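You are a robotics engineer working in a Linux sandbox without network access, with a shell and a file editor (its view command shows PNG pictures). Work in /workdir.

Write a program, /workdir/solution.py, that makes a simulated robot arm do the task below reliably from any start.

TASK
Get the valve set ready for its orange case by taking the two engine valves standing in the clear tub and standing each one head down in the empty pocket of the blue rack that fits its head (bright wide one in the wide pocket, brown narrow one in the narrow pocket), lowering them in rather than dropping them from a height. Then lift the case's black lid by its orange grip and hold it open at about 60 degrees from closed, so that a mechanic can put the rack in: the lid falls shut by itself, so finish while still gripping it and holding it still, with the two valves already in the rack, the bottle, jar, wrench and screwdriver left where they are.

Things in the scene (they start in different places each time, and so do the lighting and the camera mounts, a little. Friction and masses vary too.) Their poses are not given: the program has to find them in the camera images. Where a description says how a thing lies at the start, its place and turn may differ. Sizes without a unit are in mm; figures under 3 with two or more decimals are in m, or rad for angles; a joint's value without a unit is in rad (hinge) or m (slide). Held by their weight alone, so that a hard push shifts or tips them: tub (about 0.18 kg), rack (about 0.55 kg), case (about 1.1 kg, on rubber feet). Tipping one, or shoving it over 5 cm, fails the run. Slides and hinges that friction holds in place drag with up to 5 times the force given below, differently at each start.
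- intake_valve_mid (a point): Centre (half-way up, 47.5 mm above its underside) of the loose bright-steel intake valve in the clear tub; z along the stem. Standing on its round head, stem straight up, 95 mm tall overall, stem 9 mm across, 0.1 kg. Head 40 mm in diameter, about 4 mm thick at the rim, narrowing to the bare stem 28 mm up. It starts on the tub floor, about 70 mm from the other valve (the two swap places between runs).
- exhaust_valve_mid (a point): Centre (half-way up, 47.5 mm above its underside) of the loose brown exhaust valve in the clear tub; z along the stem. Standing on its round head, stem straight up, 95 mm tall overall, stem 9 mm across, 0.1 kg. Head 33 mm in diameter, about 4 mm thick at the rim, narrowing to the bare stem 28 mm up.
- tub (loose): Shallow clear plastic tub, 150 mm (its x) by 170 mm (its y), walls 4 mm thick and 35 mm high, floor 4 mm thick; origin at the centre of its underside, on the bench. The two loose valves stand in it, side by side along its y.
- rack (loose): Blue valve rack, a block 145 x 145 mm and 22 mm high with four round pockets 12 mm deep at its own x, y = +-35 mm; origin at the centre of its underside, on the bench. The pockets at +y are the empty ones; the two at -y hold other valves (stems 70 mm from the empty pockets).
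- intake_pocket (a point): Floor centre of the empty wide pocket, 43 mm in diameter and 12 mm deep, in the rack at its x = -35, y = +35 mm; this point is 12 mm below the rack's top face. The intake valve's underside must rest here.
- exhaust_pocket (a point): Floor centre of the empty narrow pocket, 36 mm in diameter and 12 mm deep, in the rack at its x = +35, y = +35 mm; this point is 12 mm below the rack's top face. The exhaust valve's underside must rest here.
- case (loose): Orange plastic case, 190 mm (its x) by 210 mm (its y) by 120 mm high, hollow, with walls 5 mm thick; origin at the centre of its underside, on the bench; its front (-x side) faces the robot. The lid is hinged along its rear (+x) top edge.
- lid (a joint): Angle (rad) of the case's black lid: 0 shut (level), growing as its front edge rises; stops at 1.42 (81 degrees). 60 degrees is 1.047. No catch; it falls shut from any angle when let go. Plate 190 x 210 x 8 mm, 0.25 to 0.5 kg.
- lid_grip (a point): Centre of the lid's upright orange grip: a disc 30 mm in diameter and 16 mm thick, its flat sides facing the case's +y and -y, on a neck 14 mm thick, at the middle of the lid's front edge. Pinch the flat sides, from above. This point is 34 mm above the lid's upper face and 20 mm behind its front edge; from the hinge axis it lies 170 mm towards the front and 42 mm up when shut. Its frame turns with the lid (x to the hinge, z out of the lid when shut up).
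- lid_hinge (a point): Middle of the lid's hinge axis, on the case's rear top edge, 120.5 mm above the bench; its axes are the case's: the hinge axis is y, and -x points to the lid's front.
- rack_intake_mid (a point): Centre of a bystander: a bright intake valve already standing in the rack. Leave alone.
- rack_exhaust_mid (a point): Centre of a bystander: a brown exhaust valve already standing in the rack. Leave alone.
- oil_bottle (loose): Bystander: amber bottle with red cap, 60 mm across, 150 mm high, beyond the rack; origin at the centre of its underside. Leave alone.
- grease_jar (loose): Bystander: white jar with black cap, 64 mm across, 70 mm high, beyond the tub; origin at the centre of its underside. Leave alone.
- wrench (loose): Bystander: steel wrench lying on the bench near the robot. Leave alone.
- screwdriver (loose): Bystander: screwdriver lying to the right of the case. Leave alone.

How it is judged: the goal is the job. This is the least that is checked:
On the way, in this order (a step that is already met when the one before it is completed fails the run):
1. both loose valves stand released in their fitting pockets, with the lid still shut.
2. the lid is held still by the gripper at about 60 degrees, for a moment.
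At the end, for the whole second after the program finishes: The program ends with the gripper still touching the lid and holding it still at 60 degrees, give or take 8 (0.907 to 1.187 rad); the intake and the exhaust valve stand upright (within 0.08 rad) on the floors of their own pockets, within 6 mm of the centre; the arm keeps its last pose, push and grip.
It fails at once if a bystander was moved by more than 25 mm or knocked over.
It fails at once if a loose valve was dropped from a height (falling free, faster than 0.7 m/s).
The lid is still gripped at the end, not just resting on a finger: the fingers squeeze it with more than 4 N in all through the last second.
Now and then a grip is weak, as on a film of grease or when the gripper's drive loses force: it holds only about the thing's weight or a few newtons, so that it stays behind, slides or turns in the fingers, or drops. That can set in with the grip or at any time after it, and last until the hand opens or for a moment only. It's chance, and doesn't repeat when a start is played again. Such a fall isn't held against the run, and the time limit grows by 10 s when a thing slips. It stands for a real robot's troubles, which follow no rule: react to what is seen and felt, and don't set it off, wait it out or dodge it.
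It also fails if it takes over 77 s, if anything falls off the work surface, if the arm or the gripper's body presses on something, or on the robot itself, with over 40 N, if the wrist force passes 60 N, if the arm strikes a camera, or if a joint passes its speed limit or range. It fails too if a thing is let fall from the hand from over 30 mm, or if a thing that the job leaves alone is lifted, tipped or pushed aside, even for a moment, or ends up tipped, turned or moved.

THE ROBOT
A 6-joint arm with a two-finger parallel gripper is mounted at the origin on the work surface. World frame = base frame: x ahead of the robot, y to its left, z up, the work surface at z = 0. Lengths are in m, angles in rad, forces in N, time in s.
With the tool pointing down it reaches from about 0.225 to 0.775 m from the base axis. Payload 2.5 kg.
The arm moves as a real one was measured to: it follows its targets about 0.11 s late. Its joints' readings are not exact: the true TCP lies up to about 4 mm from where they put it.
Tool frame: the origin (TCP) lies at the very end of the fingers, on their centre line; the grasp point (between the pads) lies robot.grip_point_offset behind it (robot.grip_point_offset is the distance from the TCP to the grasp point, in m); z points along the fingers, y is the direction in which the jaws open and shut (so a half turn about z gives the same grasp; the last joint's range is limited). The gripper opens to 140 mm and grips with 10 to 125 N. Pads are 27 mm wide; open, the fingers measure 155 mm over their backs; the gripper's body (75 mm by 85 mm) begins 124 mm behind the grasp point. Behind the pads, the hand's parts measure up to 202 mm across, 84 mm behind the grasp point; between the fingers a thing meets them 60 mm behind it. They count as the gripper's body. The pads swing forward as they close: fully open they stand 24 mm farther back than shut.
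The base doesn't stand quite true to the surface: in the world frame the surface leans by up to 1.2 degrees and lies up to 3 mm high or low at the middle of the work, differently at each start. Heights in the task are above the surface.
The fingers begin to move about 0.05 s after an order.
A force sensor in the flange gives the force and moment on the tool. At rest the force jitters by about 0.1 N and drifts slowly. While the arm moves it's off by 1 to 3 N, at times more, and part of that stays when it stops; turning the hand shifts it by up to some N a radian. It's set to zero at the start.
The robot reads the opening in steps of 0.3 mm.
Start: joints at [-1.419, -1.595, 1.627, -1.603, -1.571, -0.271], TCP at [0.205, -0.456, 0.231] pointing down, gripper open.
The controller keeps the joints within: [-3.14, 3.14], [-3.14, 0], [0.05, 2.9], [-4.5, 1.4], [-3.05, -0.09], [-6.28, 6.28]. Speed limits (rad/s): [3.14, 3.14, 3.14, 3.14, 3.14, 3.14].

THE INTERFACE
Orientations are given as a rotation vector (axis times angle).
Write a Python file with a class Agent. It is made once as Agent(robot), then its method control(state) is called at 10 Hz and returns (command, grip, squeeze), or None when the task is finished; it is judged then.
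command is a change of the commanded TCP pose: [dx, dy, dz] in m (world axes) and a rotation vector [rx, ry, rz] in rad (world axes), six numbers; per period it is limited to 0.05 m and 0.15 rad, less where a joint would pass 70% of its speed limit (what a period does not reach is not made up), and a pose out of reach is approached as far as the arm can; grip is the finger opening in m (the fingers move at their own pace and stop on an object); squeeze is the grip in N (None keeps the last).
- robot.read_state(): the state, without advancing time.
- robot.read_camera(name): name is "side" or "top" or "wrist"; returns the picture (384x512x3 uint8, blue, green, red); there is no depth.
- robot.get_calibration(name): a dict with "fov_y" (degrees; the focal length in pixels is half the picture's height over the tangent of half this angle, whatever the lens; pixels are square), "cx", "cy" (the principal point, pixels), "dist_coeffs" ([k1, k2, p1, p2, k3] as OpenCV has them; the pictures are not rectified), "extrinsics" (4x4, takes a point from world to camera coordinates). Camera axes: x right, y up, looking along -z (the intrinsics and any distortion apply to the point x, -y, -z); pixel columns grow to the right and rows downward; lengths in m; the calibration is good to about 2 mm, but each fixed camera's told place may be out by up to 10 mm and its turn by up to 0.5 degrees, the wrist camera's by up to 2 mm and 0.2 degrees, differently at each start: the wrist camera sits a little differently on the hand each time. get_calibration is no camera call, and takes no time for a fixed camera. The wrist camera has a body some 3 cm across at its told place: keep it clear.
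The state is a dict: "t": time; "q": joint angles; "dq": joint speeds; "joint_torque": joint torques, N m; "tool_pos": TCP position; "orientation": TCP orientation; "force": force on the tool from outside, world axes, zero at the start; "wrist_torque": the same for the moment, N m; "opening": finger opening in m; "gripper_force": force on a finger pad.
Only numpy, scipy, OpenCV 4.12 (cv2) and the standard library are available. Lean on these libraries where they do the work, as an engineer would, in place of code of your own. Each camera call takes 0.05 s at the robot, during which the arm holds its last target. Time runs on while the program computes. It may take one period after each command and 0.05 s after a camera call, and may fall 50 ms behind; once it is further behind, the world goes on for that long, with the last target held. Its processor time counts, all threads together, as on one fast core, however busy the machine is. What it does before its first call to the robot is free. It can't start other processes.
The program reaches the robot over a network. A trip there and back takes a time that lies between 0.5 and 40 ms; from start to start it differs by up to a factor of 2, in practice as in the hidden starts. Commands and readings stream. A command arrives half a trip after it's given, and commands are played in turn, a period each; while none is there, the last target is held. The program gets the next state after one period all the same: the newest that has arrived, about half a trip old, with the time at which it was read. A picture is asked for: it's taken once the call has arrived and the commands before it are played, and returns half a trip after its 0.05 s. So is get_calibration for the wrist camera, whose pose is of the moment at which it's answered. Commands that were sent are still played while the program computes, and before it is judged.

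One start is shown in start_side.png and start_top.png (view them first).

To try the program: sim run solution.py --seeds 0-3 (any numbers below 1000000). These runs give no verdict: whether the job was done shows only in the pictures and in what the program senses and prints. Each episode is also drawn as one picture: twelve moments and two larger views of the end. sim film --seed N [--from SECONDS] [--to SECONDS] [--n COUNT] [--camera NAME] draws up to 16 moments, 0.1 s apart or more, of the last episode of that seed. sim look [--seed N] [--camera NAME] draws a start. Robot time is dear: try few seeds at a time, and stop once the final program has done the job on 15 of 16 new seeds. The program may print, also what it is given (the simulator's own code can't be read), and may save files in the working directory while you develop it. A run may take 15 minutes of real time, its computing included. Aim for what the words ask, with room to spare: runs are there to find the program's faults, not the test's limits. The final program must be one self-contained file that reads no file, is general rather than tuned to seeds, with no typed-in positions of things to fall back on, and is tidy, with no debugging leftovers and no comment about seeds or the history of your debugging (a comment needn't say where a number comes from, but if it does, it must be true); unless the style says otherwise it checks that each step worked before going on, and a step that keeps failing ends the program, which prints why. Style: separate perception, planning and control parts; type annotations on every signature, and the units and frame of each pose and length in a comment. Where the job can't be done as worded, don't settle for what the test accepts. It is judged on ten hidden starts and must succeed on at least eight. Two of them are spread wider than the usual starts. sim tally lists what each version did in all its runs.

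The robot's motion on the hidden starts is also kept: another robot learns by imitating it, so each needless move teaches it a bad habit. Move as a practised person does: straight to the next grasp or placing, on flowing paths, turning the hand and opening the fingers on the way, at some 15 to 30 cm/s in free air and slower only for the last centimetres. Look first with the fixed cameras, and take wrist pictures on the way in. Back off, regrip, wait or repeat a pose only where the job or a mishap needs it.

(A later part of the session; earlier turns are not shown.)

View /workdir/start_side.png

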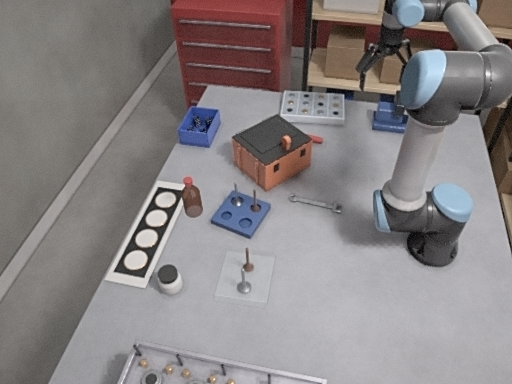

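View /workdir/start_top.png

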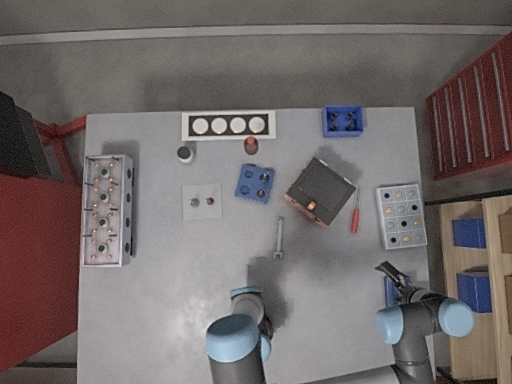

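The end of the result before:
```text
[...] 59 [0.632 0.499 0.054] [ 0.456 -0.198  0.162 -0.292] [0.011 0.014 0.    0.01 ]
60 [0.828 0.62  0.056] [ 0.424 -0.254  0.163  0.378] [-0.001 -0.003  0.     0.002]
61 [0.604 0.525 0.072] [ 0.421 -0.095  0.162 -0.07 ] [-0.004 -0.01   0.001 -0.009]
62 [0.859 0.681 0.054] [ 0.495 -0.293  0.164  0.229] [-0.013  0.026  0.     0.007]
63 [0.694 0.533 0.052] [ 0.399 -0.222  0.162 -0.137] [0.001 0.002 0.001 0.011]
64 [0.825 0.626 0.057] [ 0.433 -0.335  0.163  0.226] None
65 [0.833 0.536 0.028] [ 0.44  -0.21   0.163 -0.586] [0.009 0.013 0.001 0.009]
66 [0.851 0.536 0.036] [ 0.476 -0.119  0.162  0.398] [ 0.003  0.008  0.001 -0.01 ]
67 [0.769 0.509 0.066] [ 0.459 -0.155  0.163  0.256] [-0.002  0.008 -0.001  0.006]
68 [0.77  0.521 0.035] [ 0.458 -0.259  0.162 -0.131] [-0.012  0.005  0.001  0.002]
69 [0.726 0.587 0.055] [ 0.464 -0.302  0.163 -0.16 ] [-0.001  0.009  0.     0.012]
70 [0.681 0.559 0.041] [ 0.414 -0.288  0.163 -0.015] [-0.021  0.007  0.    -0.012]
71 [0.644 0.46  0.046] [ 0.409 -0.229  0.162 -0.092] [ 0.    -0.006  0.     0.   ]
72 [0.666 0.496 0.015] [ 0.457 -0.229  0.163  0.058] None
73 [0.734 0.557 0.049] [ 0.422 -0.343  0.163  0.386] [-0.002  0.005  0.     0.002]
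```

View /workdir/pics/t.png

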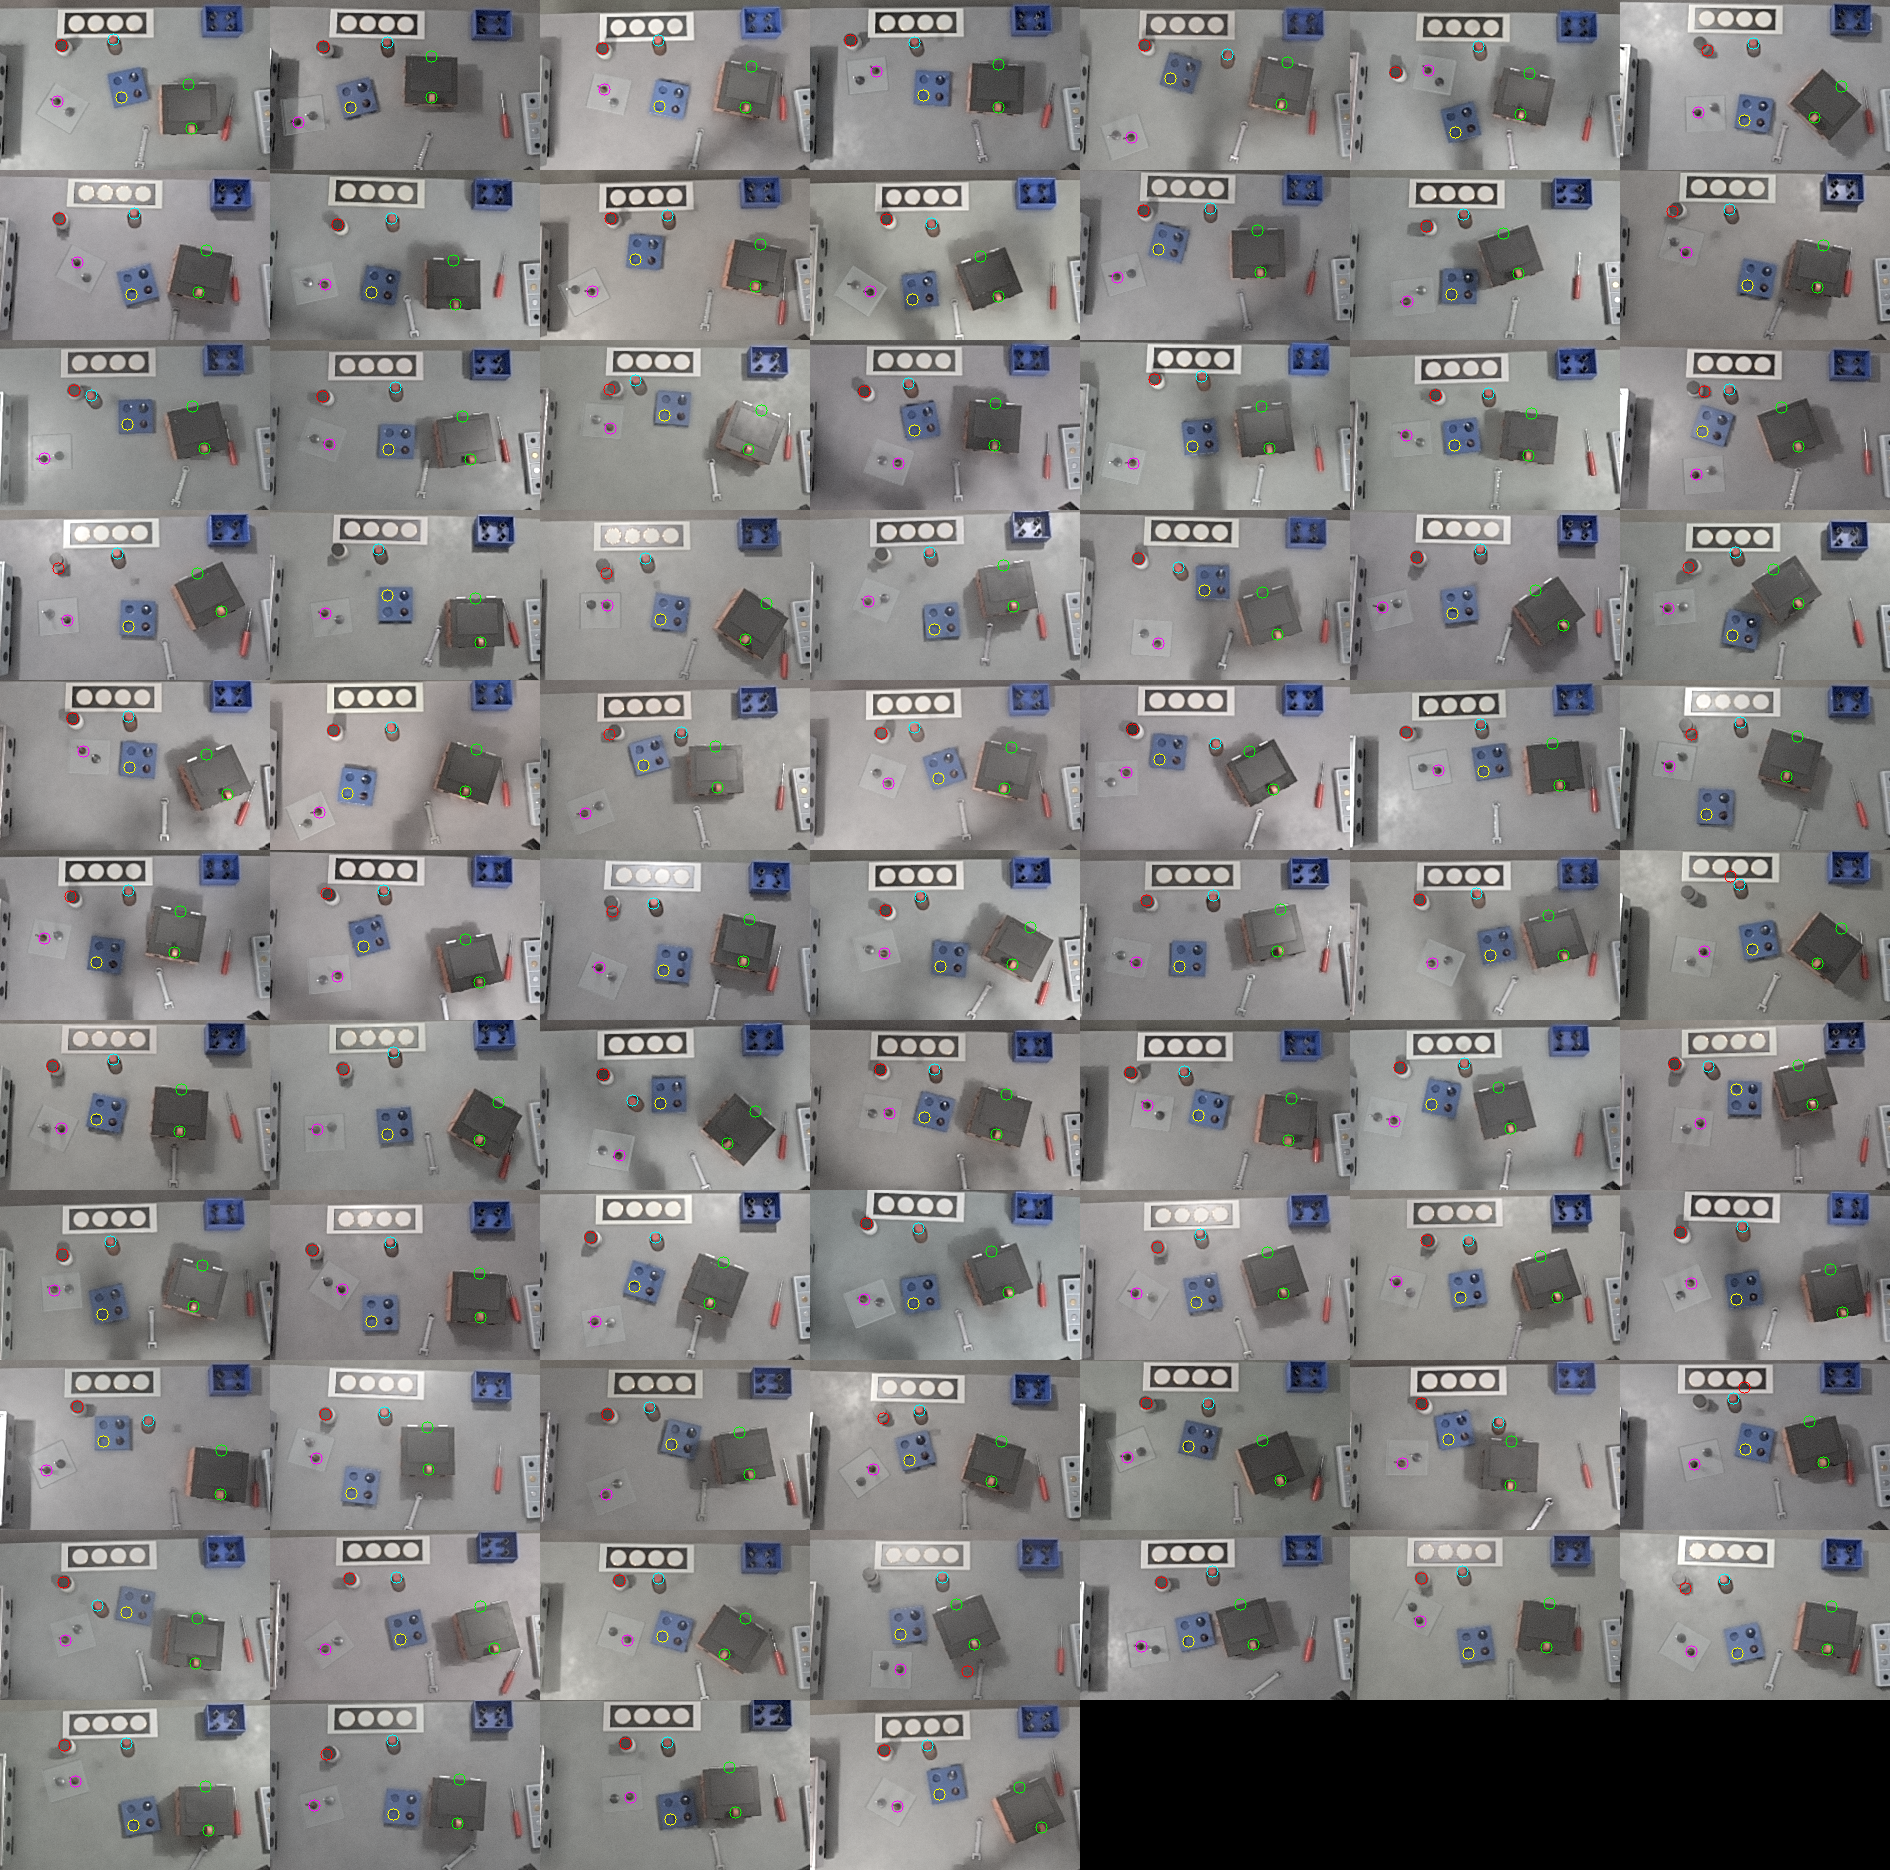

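```bash
cd /workdir && wc -l solution.py && sed -n 1,620p solution.py
```

```bash
cd /workdir && cat t15.py t9.py; ls; ls data | head -200 | tr '\n' ' '
```

```text
1386 solution.py
"""Stand two engine valves in their rack pockets, then hold the case's lid open at 60 degrees.

Lengths are in m, angles in rad, forces in N, times in s and picture positions in pixels.
Frames: "world" is the robot's base frame; "tool" has its origin at the TCP, z along the
fingers, y along the jaws' travel and x towards the wrist camera. A yaw is a turn about
the world's z axis.

Perception finds the things with the fixed cameras and measures them by fitting their
outlines to wrist pictures. Planning turns poses into steps, one for each control period.
Control overlaps those steps into flowing paths, checks each result and recovers from slips.
"""
from __future__ import annotations

from collections.abc import Callable, Generator, Sequence
from dataclasses import dataclass
from functools import cached_property
from typing import Any

import cv2
import numpy as np
from scipy import ndimage
from scipy.optimize import least_squares
from scipy.spatial.transform import Rotation, Slerp

Array = np.ndarray
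State = dict[str, Any]
Command = tuple[Array, float, float]  # pose change (m and rad, world), finger opening (m), squeeze (N)

UP = np.array([0.0, 0.0, 1.0])
LEVEL = np.array([1.0, 1.0, 0.0])  # multiplying by this drops a vector's z


class TaskError(Exception):
    """The job can't go on; the message says why."""


class Mishap(Exception):
    """A step didn't work, and may be tried again."""


class Disturbance(Mishap):
    """The carried valve is felt to loosen or to touch something, but may still be in the hand."""


# ======================================================================================
# Geometry, and the things as the task describes them
# ======================================================================================

def turn(yaw: float | Array) -> Array:
    """Rotation matrix (or a stack of them) about z."""
    return Rotation.from_rotvec(np.multiply.outer(yaw, UP)).as_matrix()


def pitch(angle: float | Array) -> Array:
    """Rotation matrix (or a stack of them) about y."""
    return Rotation.from_rotvec(np.multiply.outer(angle, [0.0, 1.0, 0.0])).as_matrix()


def unit(vectors: Array) -> Array:
    return vectors / np.maximum(np.linalg.norm(vectors, axis=-1, keepdims=True), 1e-9)


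def level_distance(a: Array, b: Array) -> Array:
    """Distance (m) between points as seen from above."""
    return np.linalg.norm(a[..., :2] - b[..., :2], axis=-1)


@dataclass(frozen=True)
class Pose:
    """A frame within another: its origin (m) and rotation matrix."""
    position: Array
    rotation: Array

    def to_outer(self, points: Array) -> Array:
        return points @ self.rotation.T + self.position

    def to_inner(self, points: Array) -> Array:
        return (points - self.position) @ self.rotation

    def __matmul__(self, inner: Pose) -> Pose:
        return Pose(self.to_outer(inner.position), self.rotation @ inner.rotation)

    def inverse(self) -> Pose:
        return Pose(self.to_inner(np.zeros(3)), self.rotation.T)


def level_pose(values: Array) -> Pose:
    """Pose (world) from x, y, z (m) and yaw."""
    return Pose(values[:3], turn(values[3]))


@dataclass(frozen=True)
class ValveKind:
    name: str
    head_radius: float    # m
    seen_radius: float    # m, of the faceted head as its outline appears in pictures
    pocket_radius: float  # m
    pocket_x: float       # m, rack frame
    brown: bool


@dataclass(frozen=True, eq=False)
class Valve:
    """Where a valve is, in the world or in the tool frame."""
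    base: Array  # m, centre of the head's underside
    axis: Array  # unit vector along the stem

    def moved(self, pose: Pose) -> Valve:
        """The same valve, in the frame within which `pose` is given."""
        return Valve(pose.to_outer(self.base), pose.rotation @ self.axis)

    @property
    def tilt(self) -> float:
        """Angle of the stem from the frame's z axis."""
        return float(np.arccos(np.clip(self.axis[2], -1, 1)))


INTAKE = ValveKind("intake valve", 0.0200, 0.01985, 0.0215, -0.035, brown=False)
EXHAUST = ValveKind("exhaust valve", 0.0165, 0.01624, 0.0180, 0.035, brown=True)
VALVE_LENGTH, STEM_RADIUS = 0.095, 0.0045                     # m
RIM_HEIGHT, NECK_HEIGHT = 0.004, 0.028                        # m above a valve's underside
VALVE_SPACING = 0.070                                         # m between the valves in the tub
TUB_FLOOR, TUB_WALL = 0.004, 0.035                            # m above the bench
RACK_HALF, RACK_HEIGHT = 0.0725, 0.022                        # m
POCKET_Y, POCKET_DEPTH = 0.035, 0.012                         # m, rack frame
HINGE_HEIGHT = 0.1205                                         # m above the bench
GRIP_FROM_HINGE = np.array([-0.170, 0.0, 0.042])              # m, lid frame
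LID_FROM_HINGE = np.array([-0.095, 0.0, 0.008])               # m, lid frame: centre of the upper face
LID_HALF, LID_THICKNESS = np.array([0.095, 0.105]), 0.008     # m, lid frame
GRIP_RADIUS, GRIP_THICKNESS = 0.015, 0.016                    # m
BOTTLE_RADIUS, BOTTLE_HEIGHT = 0.030, 0.150                   # m
JAR_RADIUS, JAR_HEIGHT = 0.032, 0.070                         # m
LID_GOAL = np.radians(60.0)
REACH = (0.225, 0.775)                                        # m from the base axis


def lid_pose(grip: Array, angle: float) -> Pose:
    """The lid's frame (world; origin on the hinge) at an angle, from the shut grip's x, y, z (m) and yaw."""
    return level_pose(grip) @ Pose(-GRIP_FROM_HINGE, pitch(angle))


@dataclass
class Scene:
    """What is known of the things (m, world)."""
    rack: Array                            # x, y, z of the top face's centre, and yaw
    grip: Array                            # x, y, z of the shut lid's grip, and the case's yaw
    valves: dict[ValveKind, Valve]         # the loose valves, where last seen
    bystanders: list[tuple[Array, float]]  # centre of the top, and radius, of the bottle and of the jar
    tub_floor: float = TUB_FLOOR           # z on which the loose valves stand

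    def pocket(self, kind: ValveKind) -> Array:
        """Centre of the mouth of a valve's empty pocket."""
        return level_pose(self.rack).to_outer(np.array([kind.pocket_x, POCKET_Y, 0.0]))

    def other_valves(self, kind: ValveKind) -> list[Array]:
        """Where all valves but one stand."""
        racked = [level_pose(self.rack).to_outer(np.array([x, -POCKET_Y, 0.0])) for x in (-0.035, 0.035)]
        return racked + [valve.base for other, valve in self.valves.items() if other is not kind]

    def ground(self, points: Array) -> Array:
        """The z that a valve would rest on at each point."""
        on_rack = np.abs(level_pose(self.rack).to_inner(points)[..., :2]).max(-1) < RACK_HALF
        in_pocket = np.minimum(*(level_distance(points, self.pocket(kind)) for kind in (INTAKE, EXHAUST))) < 0.005
        return np.where(on_rack, self.rack[2] - POCKET_DEPTH * in_pocket, self.tub_floor)


# ======================================================================================
# Perception
# ======================================================================================

def camera_pose(calibration: State) -> Pose:
    """The camera in the world, with OpenCV's axes (x right, y down, z ahead)."""
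    matrix = np.linalg.inv(calibration["extrinsics"])
    return Pose(matrix[:3, 3], matrix[:3, :3] * [1, -1, -1])


class View:
    """One picture, with the lens and the pose (world) of the camera that took it."""

    def __init__(self, image: Array, calibration: State, pose: Pose) -> None:
        self.image = image
        self.pose = pose
        self.focal = image.shape[0] / 2 / np.tan(np.radians(calibration["fov_y"]) / 2)
        self.centre = np.array([calibration["cx"], calibration["cy"]])
        self.distortion = np.asarray(calibration["dist_coeffs"], float)
        self.visible = np.ones(image.shape[:2], np.float32)  # 0 where the hand hides the scene
        self.gradients: dict[str, Array] = {}

    def project(self, points: Array) -> Array:
        """Pixels of world points, in any array shape (cv2.projectPoints is too slow for dense searches)."""
        k1, k2, p1, p2, k3 = self.distortion
        local = self.pose.to_inner(points)
        depth = np.maximum(local[..., 2], 1e-3)
        x, y = np.clip(local[..., 0] / depth, -1.2, 1.2), np.clip(local[..., 1] / depth, -1.2, 1.2)
        r2 = x * x + y * y
        gain = 1 + r2 * (k1 + r2 * (k2 + r2 * k3)) + 2 * (p1 * y + p2 * x)
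        return self.centre + self.focal * np.stack([x * gain + p2 * r2, y * gain + p1 * r2], -1)

    @staticmethod
    def lookup(layer: Array, pixels: Array) -> Array:
        """Values of a picture-sized layer at pixels; 0 outside the picture."""
        rows = pixels.reshape(-1, pixels.shape[-2], 2).astype(np.float32)
        return cv2.remap(layer, rows, None, cv2.INTER_LINEAR).reshape(pixels.shape[:-1] + layer.shape[2:])

    def sample(self, layer: Array, points: Array) -> Array:
        """Values of a layer where world points (m) appear."""
        return self.lookup(layer, self.project(points))

    def hide(self, corners: Array) -> None:
        """Mark what a convex body with these corners (m, world) covers."""
        cv2.fillConvexPoly(self.visible, cv2.convexHull(np.round(self.project(corners)).astype(np.int32)), 0)

    def gradient(self, layer: str) -> Array:
        """A layer's slope per pixel, along the columns and the rows."""
        if layer not in self.gradients:
            self.gradients[layer] = cv2.merge([cv2.Sobel(getattr(self, layer), -1, dx, 1 - dx, scale=1 / 8)
                                               for dx in (1, 0)])
        return self.gradients[layer]

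    @cached_property
    def colour(self) -> Sequence[Array]:
        """Blue, green and red, scaled so that the prevailing grey of the picture's middle (the bench) is 1."""
        image = cv2.GaussianBlur(self.image.astype(np.float32) + 4, (0, 0), 0.7)
        height, width = image.shape[:2]
        pixels = image[height // 4:-height // 4:4, width // 4:-width // 4:4].reshape(-1, 3)
        level = pixels.mean(1, keepdims=True)
        grey = np.median(pixels / level, axis=0) * np.percentile(level, 65)
        return [channel / float(scale) for channel, scale in zip(cv2.split(image), grey)]

    @cached_property
    def brightness(self) -> Array:
        blue, green, red = self.colour
        return 0.114 * blue + 0.587 * green + 0.299 * red

    @cached_property
    def blueness(self) -> Array:
        """Blue minus red: 0 for grey, in or out of shadow."""
        return self.colour[0] - self.colour[2]

    @cached_property
    def warmth(self) -> Array:
        """Red minus blue as a share of all light: above 0 for brown, orange and red, below for blue."""
        return -self.blueness / sum(self.colour)

    @cached_property
    def orangeness(self) -> Array:
        """Like warmth, but 0 for pure red."""
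        return np.minimum(self.warmth, 3 * (self.colour[1] - self.colour[0]) / sum(self.colour))


def hide_fingers(view: View, tool: Pose, opening: float) -> None:
    """Mark what the fingers cover, given the tool's pose (world) and their opening (m)."""
    gap = opening / 2
    links = [  # corners (half width in x, y, z) in m, tool frame, of the finger on the +y side
        [(0.013, y, z) for y in (gap - 0.001, gap + 0.009) for z in (0.0, -0.07)],
        [(0.016, gap - 0.001, -0.055), (0.016, gap + 0.018, -0.055), (0.020, 0.0, -0.15), (0.020, 0.03, -0.15)],
        [(0.007, gap + 0.01, -0.055), (0.007, gap + 0.036, -0.055), (0.009, 0.02, -0.14), (0.009, 0.048, -0.135)],
    ]
    for link in links:
        for side in (-1, 1):
            view.hide(tool.to_outer(np.array([(sign * x, side * y, z) for x, y, z in link for sign in (-1, 1)])))


# ---- Matching outlines to pictures -----------------------------------------------------

@dataclass(frozen=True)
class Edges:
    """Points on a thing's outline (m, world), the outward directions there, and how to see them."""
    points: Array
    outward: Array
    layer: str = "brightness"    # name of the View layer in which the edge is a step
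    sign: int = 0                # +1: the layer rises outward, -1: it falls, 0: either
    step: float = 0.015          # smallest slope of the layer, per pixel, that counts as an edge
    usable: Array | bool = True  # False for points that are ambiguous from this viewpoint

    def in_picture(self, view: View) -> tuple[Array, Array]:
        """The points' pixels, and the outward normals in the picture."""
        pixels = view.project(self.points)
        return pixels, unit(view.project(self.points + 1e-3 * self.outward) - pixels)


Outline = Callable[[Array, Array], list[Edges]]  # (parameters, camera position in the world) -> edges
NO_SHIFT = np.zeros((1, 3))


def edge_match(view: View, edges: Edges, shifts: Array = NO_SHIFT) -> Array:
    """How well the edges in sight match the picture (0 to 1), for each shift (m, world) of the thing."""
    _, normals = edges.in_picture(view)
    pixels = view.project(edges.points + shifts[:, None])
    slope = view.lookup(view.gradient(edges.layer), pixels)
    across = slope[..., 0] * normals[:, 0] + slope[..., 1] * normals[:, 1]
    along = np.abs(slope[..., 0] * normals[:, 1] - slope[..., 1] * normals[:, 0])
    across = across * edges.sign if edges.sign else np.abs(across)
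    weight = view.lookup(view.visible, pixels) * edges.usable
    match = np.clip((across - along) / (2 * edges.step), 0, 1) * weight
    return match.sum(-1) / np.maximum(weight.sum(-1), 0.45 * np.sum(np.ones(len(normals)) * edges.usable) + 1e-6)


def trace_edges(view: View, edges: Edges, span: float) -> tuple[Array, Array, Array, Array]:
    """Look `span` pixels to either side of each edge point for the steepest step.

    Returns the steps' pixels, the normals, which points were in sight, and which had a step.
    """
    pixels, normals = edges.in_picture(view)
    offsets = np.arange(-span - 1, span + 1.01, 0.5)
    lines = pixels[:, None] + offsets[:, None] * normals[:, None]
    slope = np.gradient(view.lookup(getattr(view, edges.layer), lines), 0.5, axis=1)
    slope = slope * edges.sign if edges.sign else np.abs(slope)
    peak = 1 + np.argmax((slope * np.exp(-0.5 * (offsets / (1.5 * span)) ** 2))[:, 1:-1], axis=1)
    before, at, after = (slope[np.arange(len(peak)), peak + k] for k in (-1, 0, 1))
    fraction = np.clip((after - before) / np.maximum(2 * (2 * at - before - after), 1e-6), -1, 1)
    found = pixels + (offsets[peak] + 0.5 * fraction)[:, None] * normals
    in_sight = (view.lookup(view.visible, lines).min(1) > 0.99) & edges.usable
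    return found, normals, in_sight, in_sight & (at > edges.step)


def solve_robustly(slopes: Array, misses: Array, prior: Array, scale: float) -> Array:
    """The change x that makes `slopes @ x + misses` small, ignoring outliers, and `prior + x` small too."""
    matrix, offset = np.vstack([slopes, np.eye(len(prior))]), np.concatenate([misses, prior])
< truncated lines 321-381 >
...ere a blue side face shows below it.
    """
    pose = level_pose(values)
    border, normals = rectangle(np.full(2, RACK_HALF), 20)
    against_bench = np.sum((pose.to_inner(eye) - border) * normals, -1) < 0
    ring = circle(28)
    rims = np.vstack([ring * (kind.pocket_radius + 0.0004) + side * np.array([kind.pocket_x, POCKET_Y, 0])
                      for kind in (INTAKE, EXHAUST) for side in (1, -1)])
    return [Edges(pose.to_outer(border), normals @ pose.rotation.T, "blueness", -1, 0.03, against_bench),
            Edges(pose.to_outer(rims), np.tile(ring, (4, 1)) @ pose.rotation.T, "brightness", 1)]


def valve_outline(kind: ValveKind, valve: Valve, eye: Array) -> list[Edges]:
    """The head's rim, the flanks and the tip's far edge of a valve (world); the flare only shows from the side."""
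    ray = unit(eye - valve.base)
    sideways = unit(np.cross(valve.axis, ray))
    ring = circle(36) @ np.stack([np.cross(sideways, valve.axis), sideways, valve.axis])
    rim = valve.base + kind.seen_radius * ring + RIM_HEIGHT / 2 * valve.axis
    heights = np.append(np.linspace(0.007, 0.022, 6), np.linspace(0.036, VALVE_LENGTH - 0.004, 9))
    flare = np.maximum(NECK_HEIGHT - heights, 0) / (NECK_HEIGHT - RIM_HEIGHT)
    radii = STEM_RADIUS + (kind.head_radius - STEM_RADIUS) * flare ** 2.5
    flanks = np.vstack([valve.base + np.outer(heights, valve.axis) + side * np.outer(radii, sideways) for side in (1, -1)])
    outward = np.vstack([side * sideways + np.outer(1.5 * flare ** 1.5, valve.axis) for side in (1, -1)])
    shows = np.tile((flare == 0) | (abs(valve.axis @ ray) < 0.65), 2)
    away = ring[14:22]
    tip = valve.base + (VALVE_LENGTH - 0.003) * valve.axis + STEM_RADIUS * unit(away + valve.axis - ray * (valve.axis @ ray))
    return [Edges(rim, unit(np.cross(np.cross(valve.axis, ring), ray)), step=0.015 if kind.brown else 0.008),
            Edges(flanks, outward, usable=shows), Edges(tip, away + valve.axis)]


def lid_outline(grip: Array, angle: float, eye: Array) -> list[Edges]:
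    """The lid's silhouette, a little smaller than the plate as its edges are round; glare can make it light."""
    pose = lid_pose(grip, angle)
    border, normals = rectangle(LID_HALF - 0.0007, 20)
    border = border + LID_FROM_HINGE
    border[np.sum((pose.to_inner(eye) - border) * normals, -1) > 0] -= (LID_THICKNESS - 0.001) * UP
    return [Edges(pose.to_outer(border), normals @ pose.rotation.T)]


def shut_lid_outline(values: Array, eye: Array) -> list[Edges]:
    """The parameters are Scene.grip's."""
    return lid_outline(values, 0.0, eye)


# ---- Fixed cameras: where everything is, to a centimetre or two ------------------------

class BenchMap:
    """The fixed cameras' pictures, resampled on level grids (world) over the arm's reach."""
    CELL = 0.003  # m

    def __init__(self, top: View, side: View) -> None:
        self.top, self.side = top, side
        far = REACH[1] + 0.075
        axes = np.arange(0.1, far, self.CELL), np.arange(-far, far, self.CELL), [0.0]
        self.grid = np.stack(np.meshgrid(*axes, indexing="ij"), -1)[:, :, 0]
        distance = np.linalg.norm(self.grid, axis=-1)
        self.in_reach = (distance > REACH[0]) & (distance < REACH[1])

    def find_rack(self, view: View) -> Array | None:
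        """The blue square of the rack's size, turned so that its two valves stand at its -y."""
        grid = self.grid + RACK_HEIGHT * UP
        blue = (view.sample(view.warmth, grid) < -0.07).astype(np.uint8)
        blue = cv2.morphologyEx(blue, cv2.MORPH_CLOSE, np.ones((5, 5), np.uint8))
        best, best_share = None, 0.5
        for contour in cv2.findContours(blue, cv2.RETR_EXTERNAL, cv2.CHAIN_APPROX_SIMPLE)[0]:
            (column, row), size, angle = cv2.minAreaRect(contour)
            cell = (round(row), round(column))
            if np.abs(np.array(size) * self.CELL - 2 * RACK_HALF).max() > 0.04 or not self.in_reach[cell]:
                continue
            values, share = fit_outline([view], lambda v, eye: rack_outline(v, v[:3] + UP)[:1],
                                        np.append(grid[cell], -np.radians(angle)), (0.02, 0.02, 0.002, 0.2), (4, 2, 2))
            if share > best_share:
                best, best_share = values, share
        if best is None:
            return None
        heads = np.vstack([shifts_within(0.012, 0.004) + [x, -POCKET_Y, -0.005] for x in (-0.035, 0.035)])
        yaws = best[3] + np.arange(-1, 3) * np.pi / 2
        warmth = view.sample(view.warmth, best[:3] + heads @ turn(yaws).transpose(0, 2, 1)).mean(1)
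        return np.append(best[:3], yaws[np.argmax(warmth)])

    def find_grip(self) -> Array:
        """The orange spot that has a plain lid behind it and orange walls below that."""
        top, side = self.top, self.side
        grid = self.grid + (HINGE_HEIGHT + GRIP_FROM_HINGE[2]) * UP
        orange = cv2.GaussianBlur(top.sample(top.orangeness, grid + GRIP_RADIUS / 2 * UP), (0, 0), 1.5)
        spots = grid[(orange == ndimage.maximum_filter(orange, 7)) & (orange > 0.06) & self.in_reach]
        if len(spots) == 0:
            raise TaskError("the lid's grip is not to be seen")
        yaws = np.radians(np.arange(-90, 90, 3))
        rim, normals = rectangle(LID_HALF, 9)
        rim = rim + LID_FROM_HINGE - GRIP_FROM_HINGE

        def seen(view: View, layer: Array, points: Array) -> Array:
            return view.sample(layer, spots[:, None, None] + points @ turn(yaws).transpose(0, 2, 1))

        score = 0.0
        for view in (top, side):
            outside, inside = (seen(view, view.brightness, rim + offset * normals) for offset in (0.009, -0.009))
            score += np.minimum(np.abs(outside - inside), 0.3).mean(-1) * (1.0 if view is top else 0.3)
            score -= 2 * np.abs(seen(view, view.warmth, rim - 0.025 * normals)).mean(-1)
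        for depth in (0.035, 0.065, 0.095):
            score += 1.5 * np.clip(seen(side, side.orangeness, rim - 0.01 * normals - depth * UP), 0, 0.15).mean(-1)
        score += 2 * np.minimum(top.sample(top.orangeness, spots + GRIP_RADIUS / 2 * UP), 0.2)[:, None]
        spot, yaw = np.unravel_index(np.argmax(score), score.shape)
        rough = np.append(spots[spot], yaws[yaw])
        values, share = fit_outline([top], shut_lid_outline, rough, (0.01, 0.01, 0.002, 0.1), (4, 2, 2))
        return values if share > 0.4 else rough

    def find_spot(self, layers: Sequence[Array], height: float, radius: float, clutter_weight: float,
                  allowed: Array) -> tuple[Array, float]:
        """The round spot (m, world) at a height that stands out most in both cameras' layers, and by how much."""
        reach = int((radius + 0.026) / self.CELL)
        distance = np.hypot(*np.mgrid[-reach:reach + 1, -reach:reach + 1]) * self.CELL
        core = (distance < 0.8 * radius).astype(np.float32)
        ring = ((distance > radius + 0.013) & (distance < radius + 0.026)).astype(np.float32)
        grid, scores = self.grid + height * UP, []
        for view, layer in zip((self.top, self.side), layers):
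            values = view.sample(layer, grid)
            around = cv2.filter2D(values, -1, ring / ring.sum())
            clutter = np.sqrt(np.abs(cv2.filter2D(values ** 2, -1, ring / ring.sum()) - around ** 2))
            scores.append(cv2.filter2D(values, -1, core / core.sum()) - np.abs(around) - clutter_weight * clutter)
        score = np.minimum(scores[0], ndimage.maximum_filter(scores[1], 15)) + 0.1 * scores[0]
        cell = np.unravel_index(np.argmax(np.where(allowed, score, -np.inf)), score.shape)
        return grid[cell], float(score[cell])


def survey(top: View, side: View) -> Scene:
    """Find all but the grey valve, which is left to the wrist camera."""
    bench, views = BenchMap(top, side), (top, side)
    rack = next((found for found in map(bench.find_rack, views) if found is not None), None)
    if rack is None:
        raise TaskError("the rack is not to be seen")
    grip = bench.find_grip()
    case = lid_pose(grip, 0.0).to_outer(LID_FROM_HINGE)
    from_rack = level_distance(bench.grid, rack)
    free = (from_rack > 0.10) & (level_distance(bench.grid, case) > 0.15) & (np.linalg.norm(bench.grid, axis=-1) > 0.3)
    red = [np.maximum(view.warmth - np.abs(view.orangeness), 0) for view in views]
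    bottle, _ = bench.find_spot(red, BOTTLE_HEIGHT - 0.005, 0.014, 0.0, free & (from_rack < 0.5))
    free &= level_distance(bench.grid, bottle) > BOTTLE_RADIUS + 0.025
    valve, contrast = bench.find_spot([view.orangeness for view in views], TUB_FLOOR + 2 * RIM_HEIGHT,
                                      EXHAUST.head_radius, 1.0, free & bench.in_reach)
    if contrast < 0.01:
        raise TaskError("the exhaust valve is not to be seen")
    dark = [np.clip(0.8 - view.brightness - 3 * np.abs(view.warmth), 0, 1) for view in views]
    from_valve = level_distance(bench.grid, valve)
    jar, _ = bench.find_spot(dark, JAR_HEIGHT, JAR_RADIUS, 0.0, free & (from_valve > 0.07) & (from_valve < 0.5))
    return Scene(rack, grip, {EXHAUST: Valve(valve * LEVEL + TUB_FLOOR * UP, UP)},
                 [(bottle, BOTTLE_RADIUS), (jar, JAR_RADIUS)])


# ---- Wrist camera: to a millimetre or better -------------------------------------------

def measure_rack(view: View, guess: Array, known: bool) -> Array | None:
    """Scene.rack from a wrist picture; `known` says that the guess is from another wrist picture."""
    shifts = shifts_within(0.004, 0.001) if known else shifts_within(0.026, 0.002)
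    score = sum(edge_match(view, edges, shifts) for edges in rack_outline(guess, view.pose.position))
    start = guess + np.append(shifts[np.argmax(score)], 0)
    spread = (0.003, 0.003, 0.002, 0.01) if known else (0.005, 0.005, 0.008, 0.04)
    values, share = fit_outline([view], rack_outline, start, spread, (3, 2) if known else (5, 3, 2))
    in_sight = np.mean(view.sample(view.visible, rack_outline(values, view.pose.position)[1].points))
    return values if share > 0.6 and in_sight > 0.25 else None


def measure_shut_lid(view: View, guess: Array, doubt: float) -> Array | None:
    """Scene.grip from a wrist picture, within `doubt` (m) of the guess."""
    shifts = shifts_within(doubt, 0.002)
    disc = guess[:3] + 0.006 * circle(6) + 0.7 * GRIP_RADIUS * UP
    score = edge_match(view, shut_lid_outline(guess, view.pose.position)[0], shifts) \
        + np.clip(view.sample(view.orangeness, disc + shifts[:, None]), 0, 0.15).mean(1)
    values, share = fit_outline([view], shut_lid_outline, guess + np.append(shifts[np.argmax(score)], 0),
                                np.array([0.25, 0.25, 0.17, 1.0]) * doubt, (8, 4, 2, 2))
    return values if share > 0.5 else None


def measure_lid_angle(view: View, grip: Array) -> float | None:
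    angles, shifts = np.radians(np.arange(36.0, 75.0)), shifts_within(0.004, 0.001)
    scores = [edge_match(view, lid_outline(grip, angle, view.pose.position)[0], shifts).max() for angle in angles]
    start = np.append(grip, angles[np.argmax(ndimage.uniform_filter1d(scores, 3))])
    values, share = fit_outline([view], lambda v, eye: lid_outline(v[:4], v[4], eye), start,
                                (0.003, 0.003, 0.002, 0.02, 0.05), (6, 3, 2))
    return float(values[4]) if share > 0.6 else None


def has_colour(view: View, kind: ValveKind, bases: Array, axis: Array = UP) -> Array:
    """Whether valves with their undersides at these places (m, world) are of this kind's colour."""
    heads = bases[:, None] + 0.4 * kind.head_radius * circle(8) + 2 * RIM_HEIGHT * axis
    return (np.median(view.sample(view.warmth, heads), axis=1) > 0.05) == kind.brown


def fit_head(view: View, kind: ValveKind, guess: Valve, depth_spread: float) -> Valve | None:
    """A valve (world) whose head is within some pixels of the guess; its size in the picture tells its z."""
    base, share = fit_outline([view], lambda v, eye: valve_outline(kind, Valve(v, guess.axis), eye)[:1],
                              guess.base, (0.004, 0.004, depth_spread), (3, 2, 2))
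    return Valve(base, guess.axis) if share > 0.6 else None


def find_standing_valve(view: View, kind: ValveKind, base: Array, shifts: Array,
                        depth_spread: float = 0.0005) -> Valve | None:
    """An upright valve (world) at one of the given shifts from `base` (m, world)."""
    likely = shifts[np.argsort(valve_match(view, kind, Valve(base, UP), shifts, (1, 0, 0)))[-100:]]
    score = valve_match(view, kind, Valve(base, UP), likely, (0.6, 0.4, 0)) * has_colour(view, kind, base + likely)
    if score.max() < 0.35:
        return None
    rough = Valve(base + likely[np.argmax(score)], UP)
    return fit_head(view, kind, rough, depth_spread) or rough


def valve_match(view: View, kind: ValveKind, valve: Valve, shifts: Array = NO_SHIFT,
                weights: Sequence[float] = (0.45, 0.4, 0.15)) -> Array:
    """How well a valve (world) matches the picture at each shift; the weights are for head, stem and tip."""
    parts = valve_outline(kind, valve, view.pose.position)
    return sum(weight * edge_match(view, part, shifts) for weight, part in zip(weights, parts) if weight)


def stem_match(view: View, valve: Valve, shifts: Array) -> Array:
    """How clearly (0 to 1) a narrow streak, lighter or darker than both its sides, runs along the stem at each shift."""
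    spine = valve.base + np.outer(np.linspace(NECK_HEIGHT, VALVE_LENGTH - 0.005, 6), valve.axis)
    aside = 1.8 * STEM_RADIUS * unit(np.cross(valve.axis, view.pose.position - valve.base))
    left, middle, right = (view.sample(view.brightness, spine + side * aside + shifts[:, None]) for side in (-1, 0, 1))
    return np.clip(np.maximum(np.minimum(left, right) - middle, middle - np.maximum(left, right)) / 0.12, 0, 1).mean(1)


def whole_valve_match(view: View, kind: ValveKind, valve: Valve, shifts: Array = NO_SHIFT) -> Array:
    """Like valve_match, but also asking for the right colour, which a shadow or another thing lacks."""
    score = valve_match(view, kind, valve, shifts, (0.35, 0.5, 0.15))
    if kind.brown:
        spine = valve.base + np.outer(np.linspace(0.005, VALVE_LENGTH - 0.005, 12), valve.axis)
        score *= np.clip(view.sample(view.warmth, spine + shifts[:, None]) / 0.05, 0.3, 1).mean(1)
    return score * np.where(has_colour(view, kind, valve.base + shifts, valve.axis), 1.0, 0.4)


def follow_held_valve(view: View, tool: Pose, kind: ValveKind, held: Valve) -> Valve | None:
    """The valve in the hand (tool frame): `held` itself, unless it has clearly slid out; None if it's not seen."""
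    valve = held.moved(tool)
    slides = np.arange(0.0, VALVE_LENGTH - held.base[2], 0.001)
    shifts = -np.outer(slides, valve.axis)
    head, _, tip = (edge_match(view, part, shifts) for part in valve_outline(kind, valve, view.pose.position))
    score = 0.75 * head * has_colour(view, kind, valve.base + shifts) + 0.25 * ndimage.maximum_filter1d(tip, 11)
    best = np.argmax(score - 0.12 * (slides > 0.006))
    if score[best] < 0.6:
        return None
```

```text
from tmp import *
import tmp,pickle,glob
np.set_printoptions(precision=3,suppress=True)
seen=set();ims=[]
S=[{n:(im,c) for n,im,c in pickle.load(open(f,'rb'))['fixed'][:2]} for f in sorted(glob.glob('data/run*.pkl'))]+[{n:(d[n],d[n+'_cal']) for n in ('top','side')} for d in (pickle.load(open(f,'rb')) for f in sorted(glob.glob('data/start*.pkl')))]
for d in S:
    k=d['top'][1]['extrinsics'].tobytes()
    if k in seen: continue
    seen.add(k);V=[View(*d[n],camera_pose(d[n][1])) for n in ('top','side')];tmp.DBG.clear()
    try: sc=survey(*V)
    except TaskError as e: print(e);continue
    sr=BenchMap(*V).find_rack(V[1])
    print(len(ims),np.hstack(tmp.DBG),sc.grip,None if sr is None else sr-sc.rack)
    im=V[0].image.copy()
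    for p,c in [(sc.pocket(INTAKE),(0,255,255)),(sc.grip[:3],(0,255,0)),(lid_pose(sc.grip,0).position,(0,255,0)),(sc.valves[EXHAUST].base,(255,0,255)),(sc.bystanders[0][0],(255,255,0)),(sc.bystanders[1][0],(0,0,255))]:
        cv2.circle(im,tuple(np.round(V[0].project(p)).astype(int)),6,c,1)
    ims.append(im[100:270,120:390])
ims=ims[-77:]
while len(ims)%7: ims.append(ims[0]*0)
cv2.imwrite('pics/t.png',np.vstack([np.hstack(ims[i:i+7]) for i in range(0,len(ims),7)]))
from solution import *
import pickle,time
np.set_printoptions(precision=3,suppress=True)
def views(R):
    out=[]
    for t,im,cp,cr,tp,tr,o in R['pics']:
        v=View(im,R['lens'],Pose(cp,cr));v.tool=Pose(tp,tr);hide_fingers(v,v.tool,o);v.t=t;out.append(v)
    return out
def scene(R): return survey(*[View(im,c,camera_pose(c)) for n,im,c in R['fixed'][:2]])
if __name__=='__main__':
  for f,I,ar in [('372.549',[(4,5),(6,7),(8,9)],[.55,.17,0]),('357.823',[(6,7),(8,9)],[.65,.14,0]),('354.860',[(-2,-1)],[.55,.15,0]),('380.078',[(4,5)],[.48,.2,0])]:
    R=pickle.load(open(f'data/run1799216{f}.pkl','rb'));V=views(R);sc=scene(R)
    for i,j in I:
        t=time.time();v=search_valve([V[i],V[j]],EXHAUST,sc,np.array(ar));print(f,v,round(time.time()-t,1),v and [valve_match(w,EXHAUST,v) for w in (V[i],V[j])])
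        if v and v.tilt>.7: sc.valves[EXHAUST]=v;p=plan_righting(sc,EXHAUST,hand_rotation(0));print('   ',p and (p[0].rotation[:,2],p[1].rotation[:,2]))
  R=pickle.load(open(f'data/run1799216357.823.pkl','rb'));V=views(R);sc=scene(R)
  e=find_standing_valve(V[0],EXHAUST,sc.valves[EXHAUST].base,shifts_within(.035,.0015));print(e)
  ring=shifts_within(.1,.002);print(find_standing_valve(V[0],INTAKE,sc.valves[EXHAUST].base,ring[np.linalg.norm(ring,axis=1)>.04]))
  for i in (0,5,6,7): print(measure_rack(V[i],sc.rack,False))
a.txt
b.txt
data
dev.py
ev.py
fault.py
ins.py
mont.py
p0.py
perc.py
pics
probe.py
prof.py
rec.py
run2.txt
sh2.py
show.py
solution.py
start_side.png
start_top.png
t0.py
t1.py
t10.py
t11.py
t12.py
t13.py
t14.py
t15.py
t2.py
t3.py
t4.py
t5.py
t6.py
t7.py
t8.py
t9.py
tmp.py
v1.py
hover1799215263.645.pkl hover1799215263.826.pkl hover1799215264.904.pkl run1799215623.394.pkl run1799215625.335.pkl run1799215626.929.pkl run1799215694.867.pkl run1799215696.499.pkl run1799215700.071.pkl run1799215700.125.pkl run1799215706.171.pkl run1799215724.480.pkl run1799215732.053.pkl run1799215732.878.pkl run1799215736.167.pkl run1799215754.081.pkl run1799215758.124.pkl run1799215760.947.pkl run1799216250.637.pkl run1799216254.540.pkl run1799216257.096.pkl run1799216260.067.pkl run1799216354.860.pkl run1799216357.823.pkl run1799216372.549.pkl run1799216380.078.pkl run1799216691.654.pkl run1799216730.723.pkl run1799216747.420.pkl run1799216750.347.pkl run1799216848.046.pkl run1799217093.317.pkl run1799217130.325.pkl run1799217133.368.pkl run1799217134.726.pkl run1799217161.664.pkl run1799217188.022.pkl run1799217192.379.pkl run1799217195.635.pkl run1799217326.281.pkl run1799217329.786.pkl run1799217330.415.pkl run1799217334.927.pkl run1799217366.518.pkl run1799217367.718.pkl run1799217377.335.pkl run1799217378.470.pkl run1799217405.008.pkl run1799217405.667.pkl run1799217414.671.pkl run1799217424.764.pkl run1799217451.114.pkl run1799217456.693.pkl run1799217466.063.pkl run1799217491.976.pkl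 start1799215069.435.pkl start1799215088.406.pkl start1799215089.406.pkl start1799215089.800.pkl start1799215089.887.pkl start1799215095.340.pkl start1799215096.403.pkl start1799215096.473.pkl start1799215096.533.pkl start1799215101.860.pkl start1799215102.331.pkl start1799215102.402.pkl start1799217573.230.pkl start1799217573.265.pkl start1799217573.511.pkl start1799217573.615.pkl start1799217578.084.pkl start1799217578.779.pkl start1799217579.155.pkl start1799217579.854.pkl start1799217583.644.pkl start1799217584.138.pkl start1799217584.923.pkl start1799217587.196.pkl start1799217590.866.pkl start1799217591.421.pkl start1799217592.109.pkl start1799217594.230.pkl start1799217596.718.pkl start1799217597.343.pkl start1799217598.699.pkl start1799217600.529.pkl start1799217602.562.pkl start1799217603.463.pkl start1799217605.102.pkl start1799217606.886.pkl start1799217609.381.pkl start1799217611.083.pkl start1799217611.643.pkl start1799217614.220.pkl start1799217614.963.pkl start1799217617.823.pkl
```

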